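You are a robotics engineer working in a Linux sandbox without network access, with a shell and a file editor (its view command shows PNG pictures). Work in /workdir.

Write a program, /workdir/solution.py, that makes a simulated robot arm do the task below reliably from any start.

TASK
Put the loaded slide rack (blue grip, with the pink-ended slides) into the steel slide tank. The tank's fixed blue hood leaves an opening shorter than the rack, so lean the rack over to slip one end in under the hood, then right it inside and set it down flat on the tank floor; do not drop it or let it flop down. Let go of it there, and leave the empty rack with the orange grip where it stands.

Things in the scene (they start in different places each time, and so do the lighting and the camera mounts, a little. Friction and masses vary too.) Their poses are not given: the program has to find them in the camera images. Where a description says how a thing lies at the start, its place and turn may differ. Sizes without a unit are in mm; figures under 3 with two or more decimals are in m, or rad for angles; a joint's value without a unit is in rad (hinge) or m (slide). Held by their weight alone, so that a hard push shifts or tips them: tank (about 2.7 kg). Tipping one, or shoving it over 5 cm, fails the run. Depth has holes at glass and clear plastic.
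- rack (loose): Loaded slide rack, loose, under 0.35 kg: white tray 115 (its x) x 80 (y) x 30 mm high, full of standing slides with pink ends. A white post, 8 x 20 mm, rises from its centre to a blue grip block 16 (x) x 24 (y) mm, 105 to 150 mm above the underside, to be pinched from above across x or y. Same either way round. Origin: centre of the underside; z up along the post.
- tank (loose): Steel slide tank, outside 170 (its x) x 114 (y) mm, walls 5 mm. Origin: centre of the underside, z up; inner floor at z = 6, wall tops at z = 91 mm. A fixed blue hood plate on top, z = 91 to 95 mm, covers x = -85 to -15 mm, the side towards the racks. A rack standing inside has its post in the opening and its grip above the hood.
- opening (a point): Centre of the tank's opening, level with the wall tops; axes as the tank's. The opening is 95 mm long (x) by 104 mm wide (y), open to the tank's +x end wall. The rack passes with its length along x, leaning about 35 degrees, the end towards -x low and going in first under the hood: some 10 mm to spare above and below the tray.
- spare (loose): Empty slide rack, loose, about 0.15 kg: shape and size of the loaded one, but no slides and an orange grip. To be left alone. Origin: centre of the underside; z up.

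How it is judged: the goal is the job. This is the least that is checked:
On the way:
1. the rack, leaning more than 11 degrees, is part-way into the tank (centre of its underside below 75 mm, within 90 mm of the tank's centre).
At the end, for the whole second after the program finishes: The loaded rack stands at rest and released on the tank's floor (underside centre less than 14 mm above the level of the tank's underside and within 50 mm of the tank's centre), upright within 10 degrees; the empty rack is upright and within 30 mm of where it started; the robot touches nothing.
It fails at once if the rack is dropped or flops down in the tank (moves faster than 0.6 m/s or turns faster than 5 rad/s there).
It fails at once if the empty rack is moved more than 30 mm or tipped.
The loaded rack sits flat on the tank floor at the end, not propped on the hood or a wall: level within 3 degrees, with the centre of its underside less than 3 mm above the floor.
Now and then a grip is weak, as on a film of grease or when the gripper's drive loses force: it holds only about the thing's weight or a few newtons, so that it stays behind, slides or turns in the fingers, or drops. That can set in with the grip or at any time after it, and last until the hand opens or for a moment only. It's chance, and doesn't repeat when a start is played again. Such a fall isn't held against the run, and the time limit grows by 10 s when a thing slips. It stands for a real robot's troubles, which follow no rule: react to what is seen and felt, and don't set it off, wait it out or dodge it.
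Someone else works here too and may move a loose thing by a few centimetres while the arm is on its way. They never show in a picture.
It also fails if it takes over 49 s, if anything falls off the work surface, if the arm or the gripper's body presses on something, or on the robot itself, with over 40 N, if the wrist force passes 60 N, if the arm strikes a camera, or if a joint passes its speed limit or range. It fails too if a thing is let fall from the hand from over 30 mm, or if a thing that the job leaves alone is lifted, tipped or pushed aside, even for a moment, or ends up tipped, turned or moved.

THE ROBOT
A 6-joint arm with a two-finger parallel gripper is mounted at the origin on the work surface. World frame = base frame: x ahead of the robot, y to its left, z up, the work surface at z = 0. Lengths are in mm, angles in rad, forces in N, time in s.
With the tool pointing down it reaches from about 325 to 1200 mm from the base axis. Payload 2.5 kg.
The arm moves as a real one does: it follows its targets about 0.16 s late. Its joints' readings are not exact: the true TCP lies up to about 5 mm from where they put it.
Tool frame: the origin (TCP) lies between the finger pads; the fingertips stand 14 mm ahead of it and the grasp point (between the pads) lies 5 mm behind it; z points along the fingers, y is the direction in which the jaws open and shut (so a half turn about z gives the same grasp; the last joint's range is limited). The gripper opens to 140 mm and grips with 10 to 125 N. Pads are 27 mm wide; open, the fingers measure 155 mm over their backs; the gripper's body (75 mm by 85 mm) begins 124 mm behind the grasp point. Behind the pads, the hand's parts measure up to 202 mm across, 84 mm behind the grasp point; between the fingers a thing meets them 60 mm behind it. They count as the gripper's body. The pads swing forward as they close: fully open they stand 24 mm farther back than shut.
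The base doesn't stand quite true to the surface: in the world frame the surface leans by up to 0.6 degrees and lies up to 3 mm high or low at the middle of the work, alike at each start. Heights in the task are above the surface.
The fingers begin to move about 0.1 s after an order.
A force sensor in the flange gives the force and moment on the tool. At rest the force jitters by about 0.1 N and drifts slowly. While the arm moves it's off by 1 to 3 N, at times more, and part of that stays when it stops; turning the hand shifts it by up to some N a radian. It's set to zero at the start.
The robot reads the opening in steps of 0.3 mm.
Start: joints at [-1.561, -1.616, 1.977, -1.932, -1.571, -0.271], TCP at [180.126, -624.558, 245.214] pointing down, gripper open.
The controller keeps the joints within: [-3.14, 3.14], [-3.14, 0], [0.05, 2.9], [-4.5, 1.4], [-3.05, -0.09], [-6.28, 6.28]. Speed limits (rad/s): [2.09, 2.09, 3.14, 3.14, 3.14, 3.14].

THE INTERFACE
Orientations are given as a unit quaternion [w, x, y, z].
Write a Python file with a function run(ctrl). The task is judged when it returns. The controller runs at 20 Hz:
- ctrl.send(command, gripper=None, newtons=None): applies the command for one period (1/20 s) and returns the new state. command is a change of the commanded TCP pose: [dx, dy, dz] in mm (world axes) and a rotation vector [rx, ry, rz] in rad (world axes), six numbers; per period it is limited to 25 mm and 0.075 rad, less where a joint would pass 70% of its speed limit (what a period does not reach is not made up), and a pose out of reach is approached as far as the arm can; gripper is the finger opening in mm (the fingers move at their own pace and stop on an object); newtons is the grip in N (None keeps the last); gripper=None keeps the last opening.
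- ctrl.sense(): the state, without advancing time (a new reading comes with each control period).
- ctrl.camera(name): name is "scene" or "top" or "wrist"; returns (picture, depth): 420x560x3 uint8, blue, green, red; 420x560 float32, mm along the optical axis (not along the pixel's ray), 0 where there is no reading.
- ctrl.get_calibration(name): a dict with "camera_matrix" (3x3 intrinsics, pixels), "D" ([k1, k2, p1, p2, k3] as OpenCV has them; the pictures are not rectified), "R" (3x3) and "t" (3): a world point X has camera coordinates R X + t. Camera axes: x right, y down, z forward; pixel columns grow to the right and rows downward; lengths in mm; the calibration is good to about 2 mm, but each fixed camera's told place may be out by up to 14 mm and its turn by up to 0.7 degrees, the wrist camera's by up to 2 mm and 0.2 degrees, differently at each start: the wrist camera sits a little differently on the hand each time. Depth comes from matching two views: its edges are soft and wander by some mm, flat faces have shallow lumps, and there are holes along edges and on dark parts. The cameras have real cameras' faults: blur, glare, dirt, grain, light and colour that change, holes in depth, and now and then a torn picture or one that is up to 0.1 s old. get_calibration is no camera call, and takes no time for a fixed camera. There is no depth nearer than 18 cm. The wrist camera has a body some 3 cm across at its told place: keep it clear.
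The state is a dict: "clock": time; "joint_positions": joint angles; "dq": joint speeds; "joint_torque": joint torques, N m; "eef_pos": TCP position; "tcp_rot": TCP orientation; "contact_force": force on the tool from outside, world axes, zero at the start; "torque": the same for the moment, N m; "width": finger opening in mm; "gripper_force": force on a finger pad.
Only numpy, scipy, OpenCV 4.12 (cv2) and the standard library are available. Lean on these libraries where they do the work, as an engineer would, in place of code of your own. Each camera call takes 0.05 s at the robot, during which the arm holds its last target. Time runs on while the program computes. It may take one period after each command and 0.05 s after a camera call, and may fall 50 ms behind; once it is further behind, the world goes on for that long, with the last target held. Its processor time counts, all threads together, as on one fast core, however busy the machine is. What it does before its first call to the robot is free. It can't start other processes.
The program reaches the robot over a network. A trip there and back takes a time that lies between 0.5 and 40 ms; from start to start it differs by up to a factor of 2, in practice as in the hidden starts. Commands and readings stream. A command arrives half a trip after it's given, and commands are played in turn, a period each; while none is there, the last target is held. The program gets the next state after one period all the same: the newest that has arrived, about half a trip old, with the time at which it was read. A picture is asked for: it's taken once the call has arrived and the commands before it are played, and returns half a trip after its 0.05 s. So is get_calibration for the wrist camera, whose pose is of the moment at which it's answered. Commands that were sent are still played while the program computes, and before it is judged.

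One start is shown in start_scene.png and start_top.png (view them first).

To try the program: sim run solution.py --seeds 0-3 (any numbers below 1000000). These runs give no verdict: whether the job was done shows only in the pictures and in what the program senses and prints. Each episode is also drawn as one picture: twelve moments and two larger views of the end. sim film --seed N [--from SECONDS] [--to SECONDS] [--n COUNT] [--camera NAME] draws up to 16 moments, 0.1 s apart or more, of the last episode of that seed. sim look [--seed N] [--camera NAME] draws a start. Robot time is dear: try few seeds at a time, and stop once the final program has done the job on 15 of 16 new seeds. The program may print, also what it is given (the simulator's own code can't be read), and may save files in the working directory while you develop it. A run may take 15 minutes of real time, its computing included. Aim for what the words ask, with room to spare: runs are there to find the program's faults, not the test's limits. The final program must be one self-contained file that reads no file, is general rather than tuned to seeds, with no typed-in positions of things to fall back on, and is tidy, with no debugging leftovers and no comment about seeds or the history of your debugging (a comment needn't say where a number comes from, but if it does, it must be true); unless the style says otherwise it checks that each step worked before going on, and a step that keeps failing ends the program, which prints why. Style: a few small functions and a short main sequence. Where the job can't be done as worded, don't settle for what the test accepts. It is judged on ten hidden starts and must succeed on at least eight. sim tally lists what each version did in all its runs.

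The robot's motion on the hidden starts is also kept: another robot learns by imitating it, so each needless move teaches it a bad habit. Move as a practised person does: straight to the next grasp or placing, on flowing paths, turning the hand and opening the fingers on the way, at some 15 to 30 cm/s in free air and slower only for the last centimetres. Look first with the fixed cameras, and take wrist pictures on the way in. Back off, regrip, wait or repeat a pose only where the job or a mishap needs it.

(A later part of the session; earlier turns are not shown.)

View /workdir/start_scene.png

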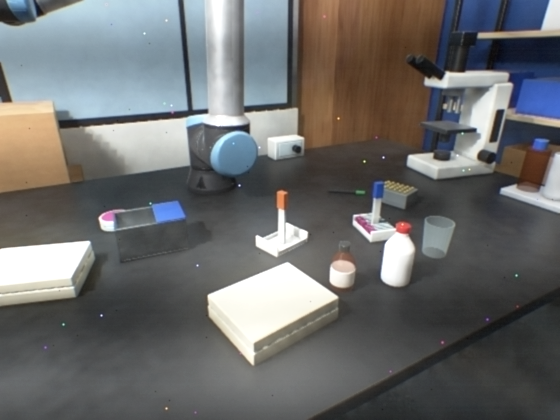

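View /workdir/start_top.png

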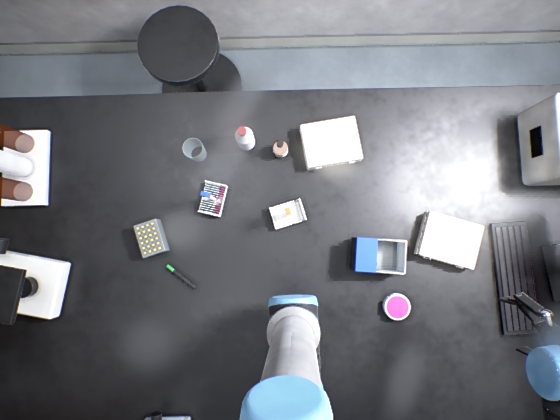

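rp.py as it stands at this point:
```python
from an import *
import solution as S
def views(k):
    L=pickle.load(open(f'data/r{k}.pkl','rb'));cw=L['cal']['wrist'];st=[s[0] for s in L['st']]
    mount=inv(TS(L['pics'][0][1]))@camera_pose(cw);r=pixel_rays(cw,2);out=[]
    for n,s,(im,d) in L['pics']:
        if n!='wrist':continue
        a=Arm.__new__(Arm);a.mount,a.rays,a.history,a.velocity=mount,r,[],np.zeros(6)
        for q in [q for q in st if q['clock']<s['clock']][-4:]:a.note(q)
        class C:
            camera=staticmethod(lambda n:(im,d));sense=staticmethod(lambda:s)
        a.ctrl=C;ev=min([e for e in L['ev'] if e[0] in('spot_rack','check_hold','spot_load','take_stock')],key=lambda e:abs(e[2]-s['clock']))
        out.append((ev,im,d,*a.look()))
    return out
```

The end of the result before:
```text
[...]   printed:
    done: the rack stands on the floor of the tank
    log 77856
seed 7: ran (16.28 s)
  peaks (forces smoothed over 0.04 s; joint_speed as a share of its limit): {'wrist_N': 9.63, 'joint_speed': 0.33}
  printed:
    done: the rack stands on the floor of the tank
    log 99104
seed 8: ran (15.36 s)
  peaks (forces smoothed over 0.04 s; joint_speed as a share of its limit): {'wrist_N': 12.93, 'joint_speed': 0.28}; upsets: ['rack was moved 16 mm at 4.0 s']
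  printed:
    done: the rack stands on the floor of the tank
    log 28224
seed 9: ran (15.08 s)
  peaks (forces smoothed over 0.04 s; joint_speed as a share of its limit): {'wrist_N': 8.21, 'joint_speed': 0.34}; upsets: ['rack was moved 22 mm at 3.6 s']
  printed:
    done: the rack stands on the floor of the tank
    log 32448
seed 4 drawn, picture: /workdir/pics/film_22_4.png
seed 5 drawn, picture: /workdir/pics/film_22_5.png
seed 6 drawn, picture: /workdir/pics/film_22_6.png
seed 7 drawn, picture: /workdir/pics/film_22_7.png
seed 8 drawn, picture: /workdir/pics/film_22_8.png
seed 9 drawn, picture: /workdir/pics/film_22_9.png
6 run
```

```bash
cd /workdir; python3 an.py 46784 11808 77856 99104 28224 32448 | grep -v -E "^(pick|let_go|bring|line_up|slip_in)"
```

View /workdir/a.png

View /workdir/pics/film_22_5.png

```text
== 46784
spot_rack      3.92- 3.99 12.1 tcpz 219 | rack [488.1 302.3  -0.1] 147.2 t0.0 | tank [ 574.6 -206.6   -0.3] -109.6 t0.0
spot_rack      4.39- 4.46 1.6 tcpz 195 | rack [486.5 302.5  -0.5] 147.3 t0.0 | tank [ 574.6 -206.6   -0.3] -109.6 t0.0
spot_rack      4.76- 4.83 1.2 tcpz 163 | rack [487.4 301.8  -0.5] 147.6 t0.0 | tank [ 574.6 -206.6   -0.3] -109.6 t0.0
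spot_rack      5.33- 5.38 1.0 tcpz 127 | rack [488.  301.5   0.2] 147.3 t0.0 | tank [ 574.6 -206.6   -0.3] -109.6 t0.0
check_hold     6.13- 6.20 0.0 tcpz 139 | rack held [  0.    0.7 121.5] [ 0.  -0.1] | tank [ 574.6 -206.6   -0.3] -109.6 t0.0
check_hold     9.15- 9.22 11.3 tcpz 310 | rack held [  0.1   0.7 120.6] [ 0.  -0.2] | tank [ 582.7 -214.4    0.1] -109.2 t0.0
check_hold     9.72- 9.78 1.5 tcpz 269 | rack held [  0.7  -0.1 121.7] [-0.  -0.4] | tank [ 582.6 -213.8    0.6] -109.2 t0.0
check_hold    10.03-10.09 0.5 tcpz 242 | rack held [  0.3   0.2 121.5] [ 0.  -0.3] | tank [ 582.5 -213.9    0.3] -109.1 t0.0
spot_load     10.94-11.00 None tcpz 187 | rack held [  0.2  -0.1 121.5] [ 0.  -0.2] | tank [ 582.5 -213.9    0.3] -109.1 t0.0
spot_load     13.35-13.42 None tcpz 156 | rack held [  0.1  -0.2 121.6] [ 0.  -0.1] | tank [ 582.5 -213.9    0.3] -109.1 t0.0
set_down      13.15-14.22 None tcpz 128 | rack held [  0.1  -0.2 121.6] [ 0.  -0.1] | tank [ 582.5 -213.9    0.3] -109.1 t0.0
take_stock    15.22-15.28 None tcpz 197 | rack [ 578.8 -223.     6.8] 70.2 t2.8 | tank [ 583.7 -213.     0.6] -109.0 t0.0
min clearance [ 9.1 21.7 -0.4 64.3 30.5] max |y| 0.5
== 11808
spot_rack      2.67- 2.73 6.6 tcpz 220 | rack [491.9 -57.6   2.5] 65.8 t0.0 | tank [ 551.9 -250.7    0.1] -100.6 t0.0
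spot_rack      3.08- 3.13 1.9 tcpz 201 | rack [493.  -56.2   2.8] 66.0 t0.0 | tank [ 551.9 -250.7    0.1] -100.6 t0.0
spot_rack      3.43- 3.49 0.9 tcpz 169 | rack [492.8 -56.9   2.8] 65.7 t0.0 | tank [ 551.9 -250.7    0.1] -100.6 t0.0
spot_rack      3.99- 4.06 1.8 tcpz 131 | rack [493.7 -55.9   2. ] 66.3 t0.0 | tank [ 551.9 -250.7    0.1] -100.6 t0.0
check_hold     4.81- 4.88 0.0 tcpz 143 | rack held [ -0.1   1.5 123.4] [ 0.  -0.3] | tank [ 551.9 -250.7    0.1] -100.6 t0.0
check_hold     6.33- 6.39 6.2 tcpz 268 | rack held [  0.    1.3 123.3] [-0.  -0.2] | tank [ 554.9 -255.6    2.3] -99.8 t0.0
check_hold     6.64- 6.71 5.8 tcpz 256 | rack held [ -0.2   1.3 123.1] [ 0.  -0.3] | tank [ 555.5 -261.     0.7] -99.4 t0.0
check_hold     6.96- 7.03 5.8 tcpz 241 | rack held [ -0.4  -0.1 123.2] [ 0.  -0.5] | tank [ 555.7 -255.6    2.5] -99.6 t0.0
check_hold     7.28- 7.34 0.6 tcpz 231 | rack held [ -0.3  -0.4 123.2] [ 0.  -0.4] | tank [ 555.7 -255.4    2.7] -99.7 t0.0
spot_load      8.24- 8.30 None tcpz 190 | rack held [  0.1  -0.1 123.1] [-0.  -0.2] | tank [ 555.7 -255.4    2.7] -99.7 t0.0
spot_load     10.65-10.71 None tcpz 160 | rack held [ -0.2   2.4 123.4] [-0.  -0.3] | tank [ 555.7 -255.4    2.7] -99.7 t0.0
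set_down      10.45-11.61 None tcpz 132 | rack held [ -0.2   2.4 123.4] [-0.  -0.3] | tank [ 555.7 -255.4    2.7] -99.7 t0.0
take_stock    12.61-12.67 None tcpz 199 | rack [ 554.4 -264.3    8. ] 79.8 t2.8 | tank [ 555.9 -254.8    2. ] -99.8 t0.0
min clearance [ 9.1 22.4 -0.4 64.8 31.1] max |y| 0.6
== 77856
spot_rack      3.42- 3.48 3.3 tcpz 220 | rack [662.7  49.    3.1] 121.8 t0.0 | tank [ 449.3 -304.5    0.6] -95.1 t0.0
spot_rack      3.83- 3.90 1.2 tcpz 200 | rack [663.6  49.3   3.4] 122.1 t0.0 | tank [ 449.3 -304.5    0.6] -95.1 t0.0
spot_rack      4.20- 4.27 1.6 tcpz 169 | rack [663.7  50.8   3.5] 121.7 t0.0 | tank [ 449.3 -304.5    0.6] -95.1 t0.0
spot_rack      4.77- 4.83 2.2 tcpz 132 | rack [664.6  49.2   3.3] 122.6 t0.0 | tank [ 449.3 -304.5    0.6] -95.1 t0.0
check_hold     5.58- 5.65 0.0 tcpz 142 | rack held [  0.6  -0.4 122.9] [ 0.  -0.2] | tank [ 449.3 -304.5    0.6] -95.1 t0.0
check_hold     7.85- 7.92 5.3 tcpz 263 | rack held [  1.    2.  123.1] [ 0.  -0.4] | tank [ 450.  -301.3    4.8] -95.5 t0.0
check_hold     8.17- 8.23 1.2 tcpz 257 | rack held [  1.5   1.6 123. ] [ 0.  -0.7] | tank [ 449.4 -301.5    4.7] -95.6 t0.0
check_hold     8.43- 8.49 6.0 tcpz 248 | rack held [  0.9   1.6 122.9] [ 0.  -0.4] | tank [ 446.8 -306.3    2.1] -96.1 t0.0
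check_hold     8.64- 8.71 4.8 tcpz 237 | rack held [  1.5   1.7 123. ] [ 0.  -0.7] | tank [ 448.3 -302.5    4.6] -95.7 t0.0
check_hold     8.91- 8.97 0.4 tcpz 234 | rack held [  0.4   0.2 122.9] [ 0.  -0.2] | tank [ 448.3 -302.6    4.4] -95.8 t0.0
spot_load      9.87- 9.93 None tcpz 191 | rack held [  0.8  -0.1 122.8] [ 0.  -0.4] | tank [ 448.3 -302.6    4.4] -95.8 t0.0
spot_load     10.68-10.74 None tcpz 175 | rack held [ -0.   -2.3 123.6] [0. 0.] | tank [ 448.3 -302.6    4.4] -95.8 t0.0
spot_load     10.79-10.86 None tcpz 176 | rack held [  0.8  -1.7 128.1] [ 0.  -0.3] | tank [ 448.3 -302.6    4.4] -95.8 t0.0
spot_load     12.41-12.47 None tcpz 167 | rack held [  1.4   0.2 128. ] [ 0.  -0.6] | tank [ 448.3 -302.6    4.4] -95.8 t0.0
set_down      12.21-13.28 None tcpz 139 | rack held [  1.4   0.2 128. ] [ 0.  -0.6] | tank [ 448.3 -302.6    4.4] -95.8 t0.0
take_stock    14.28-14.34 None tcpz 207 | rack [ 447.3 -312.5   11.2] 82.4 t2.3 | tank [ 448.9 -302.9    4.9] -95.8 t0.0
min clearance [ 7.2 21.2 -0.4 57.4 26.1] max |y| 0.8
== 99104
spot_rack      3.48- 3.54 5.2 tcpz 220 | rack [487.3 190.7   2.1] 147.3 t0.0 | tank [ 442.8 -285.9   -0.2] -102.1 t0.0
spot_rack      3.94- 4.00 9.3 tcpz 196 | rack [489.  197.2  -4.3] 147.6 t0.0 | tank [ 442.8 -285.9   -0.2] -102.1 t0.0
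spot_rack      4.35- 4.41 10.1 tcpz 161 | rack [487.2 189.9   2.4] 147.8 t0.0 | tank [ 442.8 -285.9   -0.2] -102.1 t0.0
spot_rack      4.76- 4.83 1.0 tcpz 147 | rack [486.8 190.4   2.1] 147.3 t0.0 | tank [ 442.8 -285.9   -0.2] -102.1 t0.0
spot_rack      5.28- 5.34 1.2 tcpz 130 | rack [487.  190.2   1.7] 148.1 t0.0 | tank [ 442.8 -285.9   -0.2] -102.1 t0.0
check_hold     6.09- 6.15 0.0 tcpz 141 | rack held [  0.2   1.4 122.7] [ 0.  -0.1] | tank [ 442.8 -285.9   -0.2] -102.1 t0.0
check_hold     8.90- 8.97 5.1 tcpz 301 | rack held [  0.9   1.1 122.6] [ 0.  -0.4] | tank [ 439.4 -284.9    3.5] -102.7 t0.0
check_hold     9.37- 9.43 1.0 tcpz 273 | rack held [  0.6  -0.2 122.7] [-0.  -0.3] | tank [ 439.2 -284.7    3.2] -102.6 t0.0
check_hold     9.68- 9.74 0.9 tcpz 248 | rack held [  0.8  -0.2 122.5] [ 0.  -0.3] | tank [ 439.2 -284.4    3.6] -102.5 t0.0
spot_load     10.59-10.65 None tcpz 191 | rack held [  0.   -0.2 122.4] [0.  0.1] | tank [ 439.2 -284.4    3.6] -102.5 t0.0
spot_load     13.05-13.12 None tcpz 159 | rack held [  0.1  -1.2 122.6] [ 0. -0.] | tank [ 439.2 -284.4    3.6] -102.5 t0.0
set_down      12.85-13.92 None tcpz 133 | rack held [  0.1  -1.2 122.6] [ 0. -0.] | tank [ 439.2 -284.4    3.6] -102.5 t0.0
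take_stock    14.92-14.98 None tcpz 201 | rack [ 436.2 -293.4   10. ] 78.4 t2.9 | tank [ 439.7 -284.3    3.8] -102.5 t0.0
min clearance [ 9.2 22.  -0.3 64.6 30.9] max |y| 0.5
== 28224
spot_rack      3.52- 3.58 6.3 tcpz 220 | rack [599.5 149.6   1.1] 144.3 t0.0 | tank [ 485.1 -221.1    0.7] -77.9 t0.0
spot_rack      3.98- 4.03 1.1 tcpz 195 | rack [599.8 150.3   1.6] 143.9 t0.0 | tank [ 485.1 -221.1    0.7] -77.9 t0.0
spot_rack      4.33- 4.39 15.9 tcpz 165 | rack [608.9 163.3   1.6] 144.3 t0.0 | tank [ 485.1 -221.1    0.7] -77.9 t0.0
spot_rack      4.69- 4.75 0.9 tcpz 148 | rack [609.3 162.9   1.2] 144.0 t0.0 | tank [ 485.1 -221.1    0.7] -77.9 t0.0
spot_rack      5.20- 5.26 0.9 tcpz 128 | rack [609.2 163.7   1.3] 144.2 t0.0 | tank [ 485.1 -221.1    0.7] -77.9 t0.0
check_hold     6.01- 6.07 0.0 tcpz 140 | rack held [  0.1   0.3 122.2] [-0.  -0.3] | tank [ 485.1 -221.1    0.7] -77.9 t0.0
check_hold     8.17- 8.22 7.3 tcpz 265 | rack held [  0.3   1.9 122.3] [ 0.  -0.3] | tank [ 485.9 -214.5    3. ] -76.7 t0.0
check_hold     8.43- 8.49 1.8 tcpz 258 | rack held [  0.    1.9 122.2] [-0.  -0.1] | tank [ 486.1 -215.3    2.9] -76.8 t0.0
check_hold     8.69- 8.76 0.6 tcpz 246 | rack held [ -0.    1.6 122.2] [-0.  -0.2] | tank [ 486.1 -215.6    2.8] -76.8 t0.0
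spot_load      9.61- 9.68 None tcpz 191 | rack held [  0.    0.8 122.2] [-0.  -0.2] | tank [ 486.1 -215.6    2.8] -76.8 t0.0
spot_load     12.07-12.14 None tcpz 159 | rack held [ -0.4  -1.2 122.4] [-0. -0.] | tank [ 486.1 -215.6    2.8] -76.8 t0.0
set_down      11.88-12.99 None tcpz 131 | rack held [ -0.4  -1.2 122.4] [-0. -0.] | tank [ 486.1 -215.6    2.8] -76.8 t0.0
take_stock    13.99-14.06 None tcpz 199 | rack [ 487.5 -224.6    9.1] 103.3 t2.2 | tank [ 486.  -215.5    3.3] -76.8 t0.0
min clearance [ 9.2 22.2 -0.2 64.7 31.1] max |y| 0.3
== 32448
spot_rack      3.12- 3.18 inf tcpz 220 | rack [611.4  39.8   0. ] 33.6 t0.0 | tank [ 612.5 -228.7   -1.3] -77.9 t0.0
spot_rack      3.58- 3.65 37.7 tcpz 194 | rack [581.   17.7   2.3] 35.3 t0.0 | tank [ 612.5 -228.7   -1.3] -77.9 t0.0
spot_rack      4.20- 4.26 0.6 tcpz 174 | rack [580.7  17.5   2.5] 35.0 t0.0 | tank [ 612.5 -228.7   -1.3] -77.9 t0.0
spot_rack      4.56- 4.62 0.9 tcpz 165 | rack [580.3  17.    3. ] 34.7 t0.0 | tank [ 612.5 -228.7   -1.3] -77.9 t0.0
spot_rack      5.07- 5.13 0.9 tcpz 132 | rack [580.7  17.2   2.4] 34.4 t0.0 | tank [ 612.5 -228.7   -1.3] -77.9 t0.0
check_hold     5.88- 5.95 0.0 tcpz 143 | rack held [ -0.1   0.9 123.1] [0. 0.] | tank [ 612.5 -228.7   -1.3] -77.9 t0.0
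check_hold     7.80- 7.87 16.7 tcpz 260 | rack held [ -0.2  -0.1 123.1] [-0. -0.] | tank [ 603.2 -241.6    3.8] -77.1 t0.0
check_hold     8.12- 8.18 1.5 tcpz 254 | rack held [  0.4   0.  123.2] [-0.   0.2] | tank [ 603.2 -240.9    4. ] -77.2 t0.0
check_hold     8.38- 8.44 0.5 tcpz 246 | rack held [  0.7   0.2 123.1] [-0.   0.3] | tank [ 603.2 -241.     3.8] -77.1 t0.0
spot_load      9.29- 9.36 None tcpz 192 | rack held [ -0.1   0.2 123.2] [0. 0.] | tank [ 603.2 -241.     3.8] -77.1 t0.0
spot_load     11.76-11.82 None tcpz 160 | rack held [ -0.1   2.2 123.1] [ 0.  -0.1] | tank [ 603.2 -241.     3.8] -77.1 t0.0
set_down      11.56-12.72 None tcpz 132 | rack held [ -0.1   2.2 123.1] [ 0.  -0.1] | tank [ 603.2 -241.     3.8] -77.1 t0.0
take_stock    13.72-13.78 None tcpz 200 | rack [ 605.2 -249.7    9.1] 102.8 t1.9 | tank [ 603.5 -240.8    3.1] -77.4 t0.0
min clearance [ 9.2 21.9 -0.2 64.4 30.9] max |y| 1.2
```

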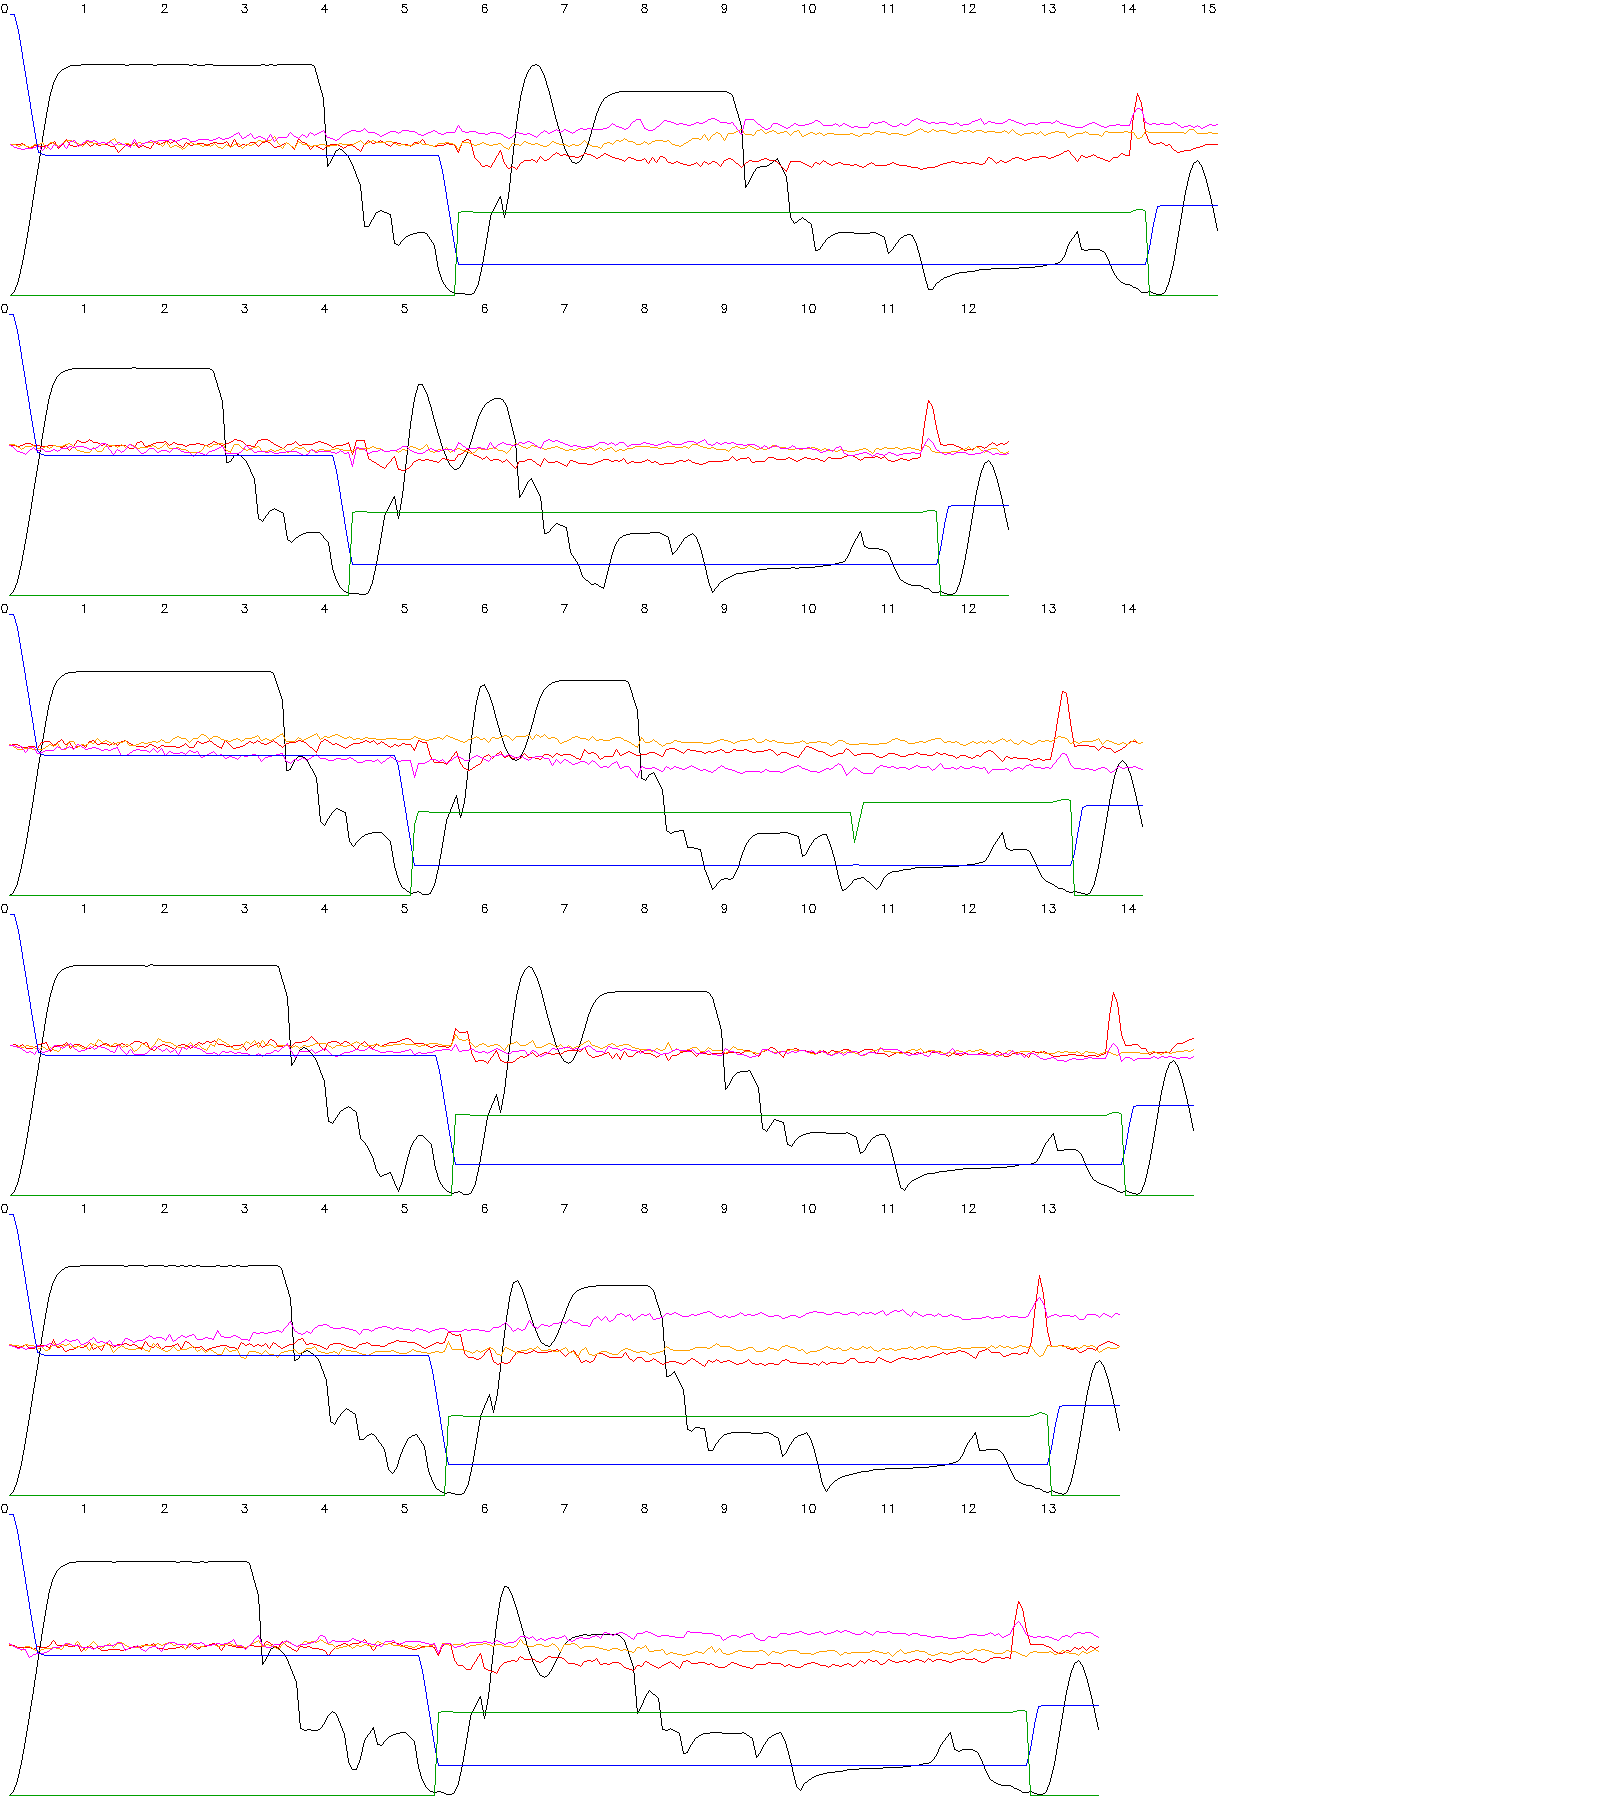

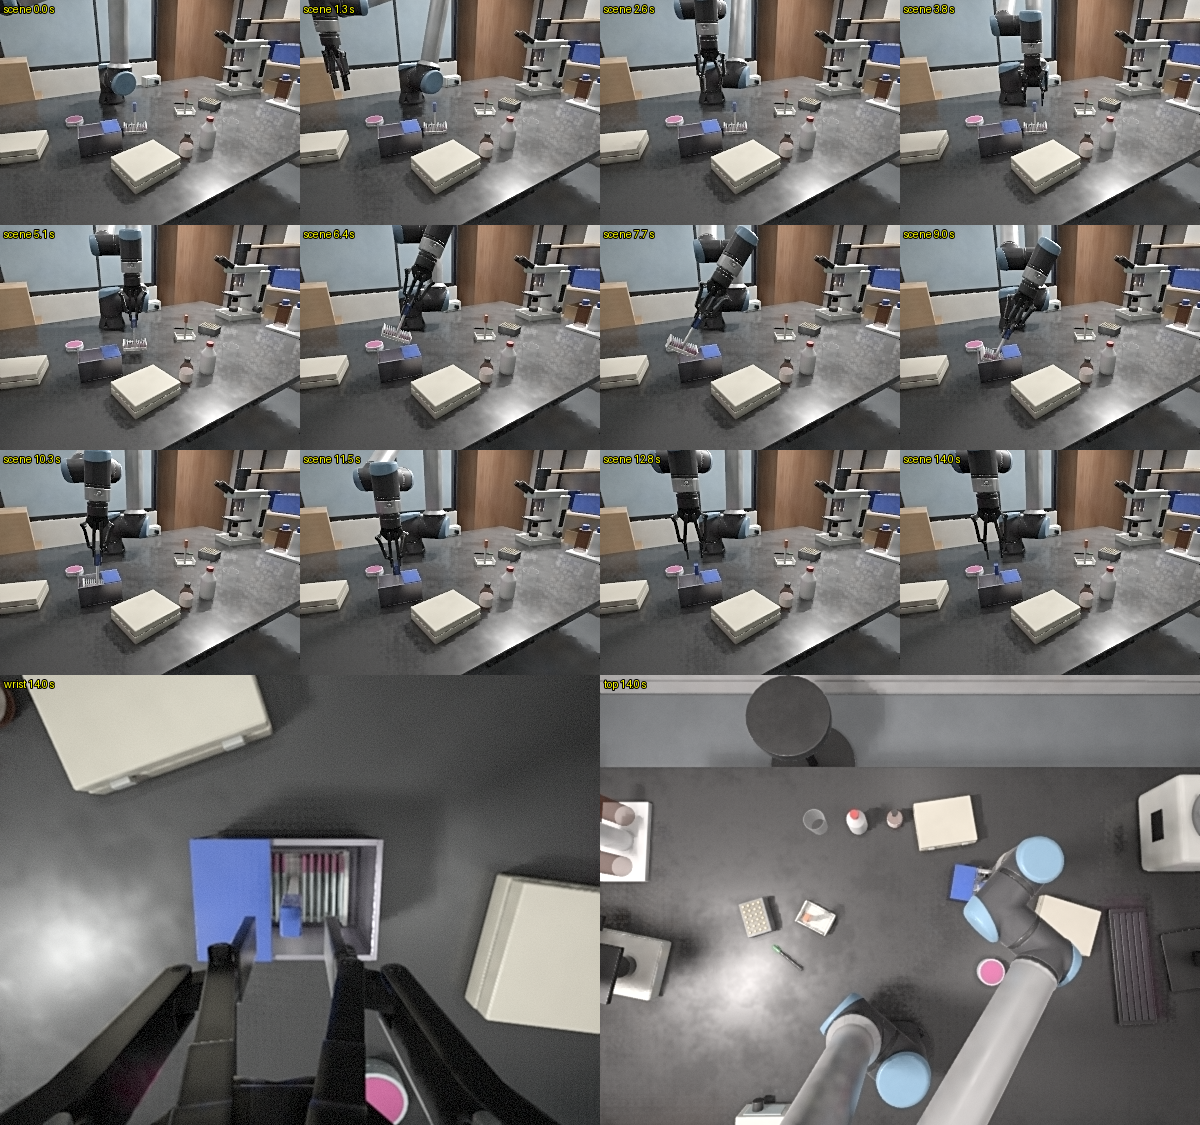

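```bash
cd /workdir; i=5; for f in "x>-120 and z>120" "x>40 and z<135 and tilt>30" "z<84 and tilt>30 and x>0"; do echo "$f" > fault.txt; echo "## $f"; sim run harness.py --seeds $i; i=$((i+1)); done; rm fault.txt
cat > t5.py <<'E'
from rp import *
V=views(32448);ev,im,d,cl,eye,tcp=V[0];cv2.imwrite('b.png',im)
E
python3 t5.py
```

View /workdir/b.png

```text
## x>-120 and z>120
seed 5: stopped at 10.62 s: the arm or the gripper's body pressed on something with over 40 N (gripper body on table_c0) (10.62 s)
  peaks (forces smoothed over 0.04 s; joint_speed as a share of its limit): {'wrist_N': 40.37, 'joint_speed': 0.37}
  printed:
    INJECT 5.925 [-114.  -70.  165.]
    7.0 s: the rack is not to be seen in the hand
    log 11808
seed 5 drawn, picture: /workdir/pics/film_23_5.png
1 run
## x>40 and z<135 and tilt>30
seed 6: stopped at 13.03 s: the force at the wrist passed 60 N (13.03 s)
  peaks (forces smoothed over 0.04 s; joint_speed as a share of its limit): {'wrist_N': 62.16, 'joint_speed': 0.28}
  printed:
    INJECT 8.7083 [ 67.  -0. 131.]
    9.2 s: the rack is slipping in the fingers
    log 77856
    Exception ignored in: <_io.TextIOWrapper mode='rw' encoding='UTF-8'>
    Traceback (most recent call last):
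    BrokenPipeError: [Errno 32] Broken pipe
seed 6 drawn, picture: /workdir/pics/film_24_6.png
1 run
## z<84 and tilt>30 and x>0
seed 7: ran (16.72 s, 0.05 s of it while the program computed)
  peaks (forces smoothed over 0.04 s; joint_speed as a share of its limit): {'wrist_N': 38.54, 'joint_speed': 0.33}
  printed:
    INJECT 10.75 [49.  0. 84.]
    done: the rack stands on the floor of the tank
    log 99104
seed 7 drawn, picture: /workdir/pics/film_25_7.png
1 run
```

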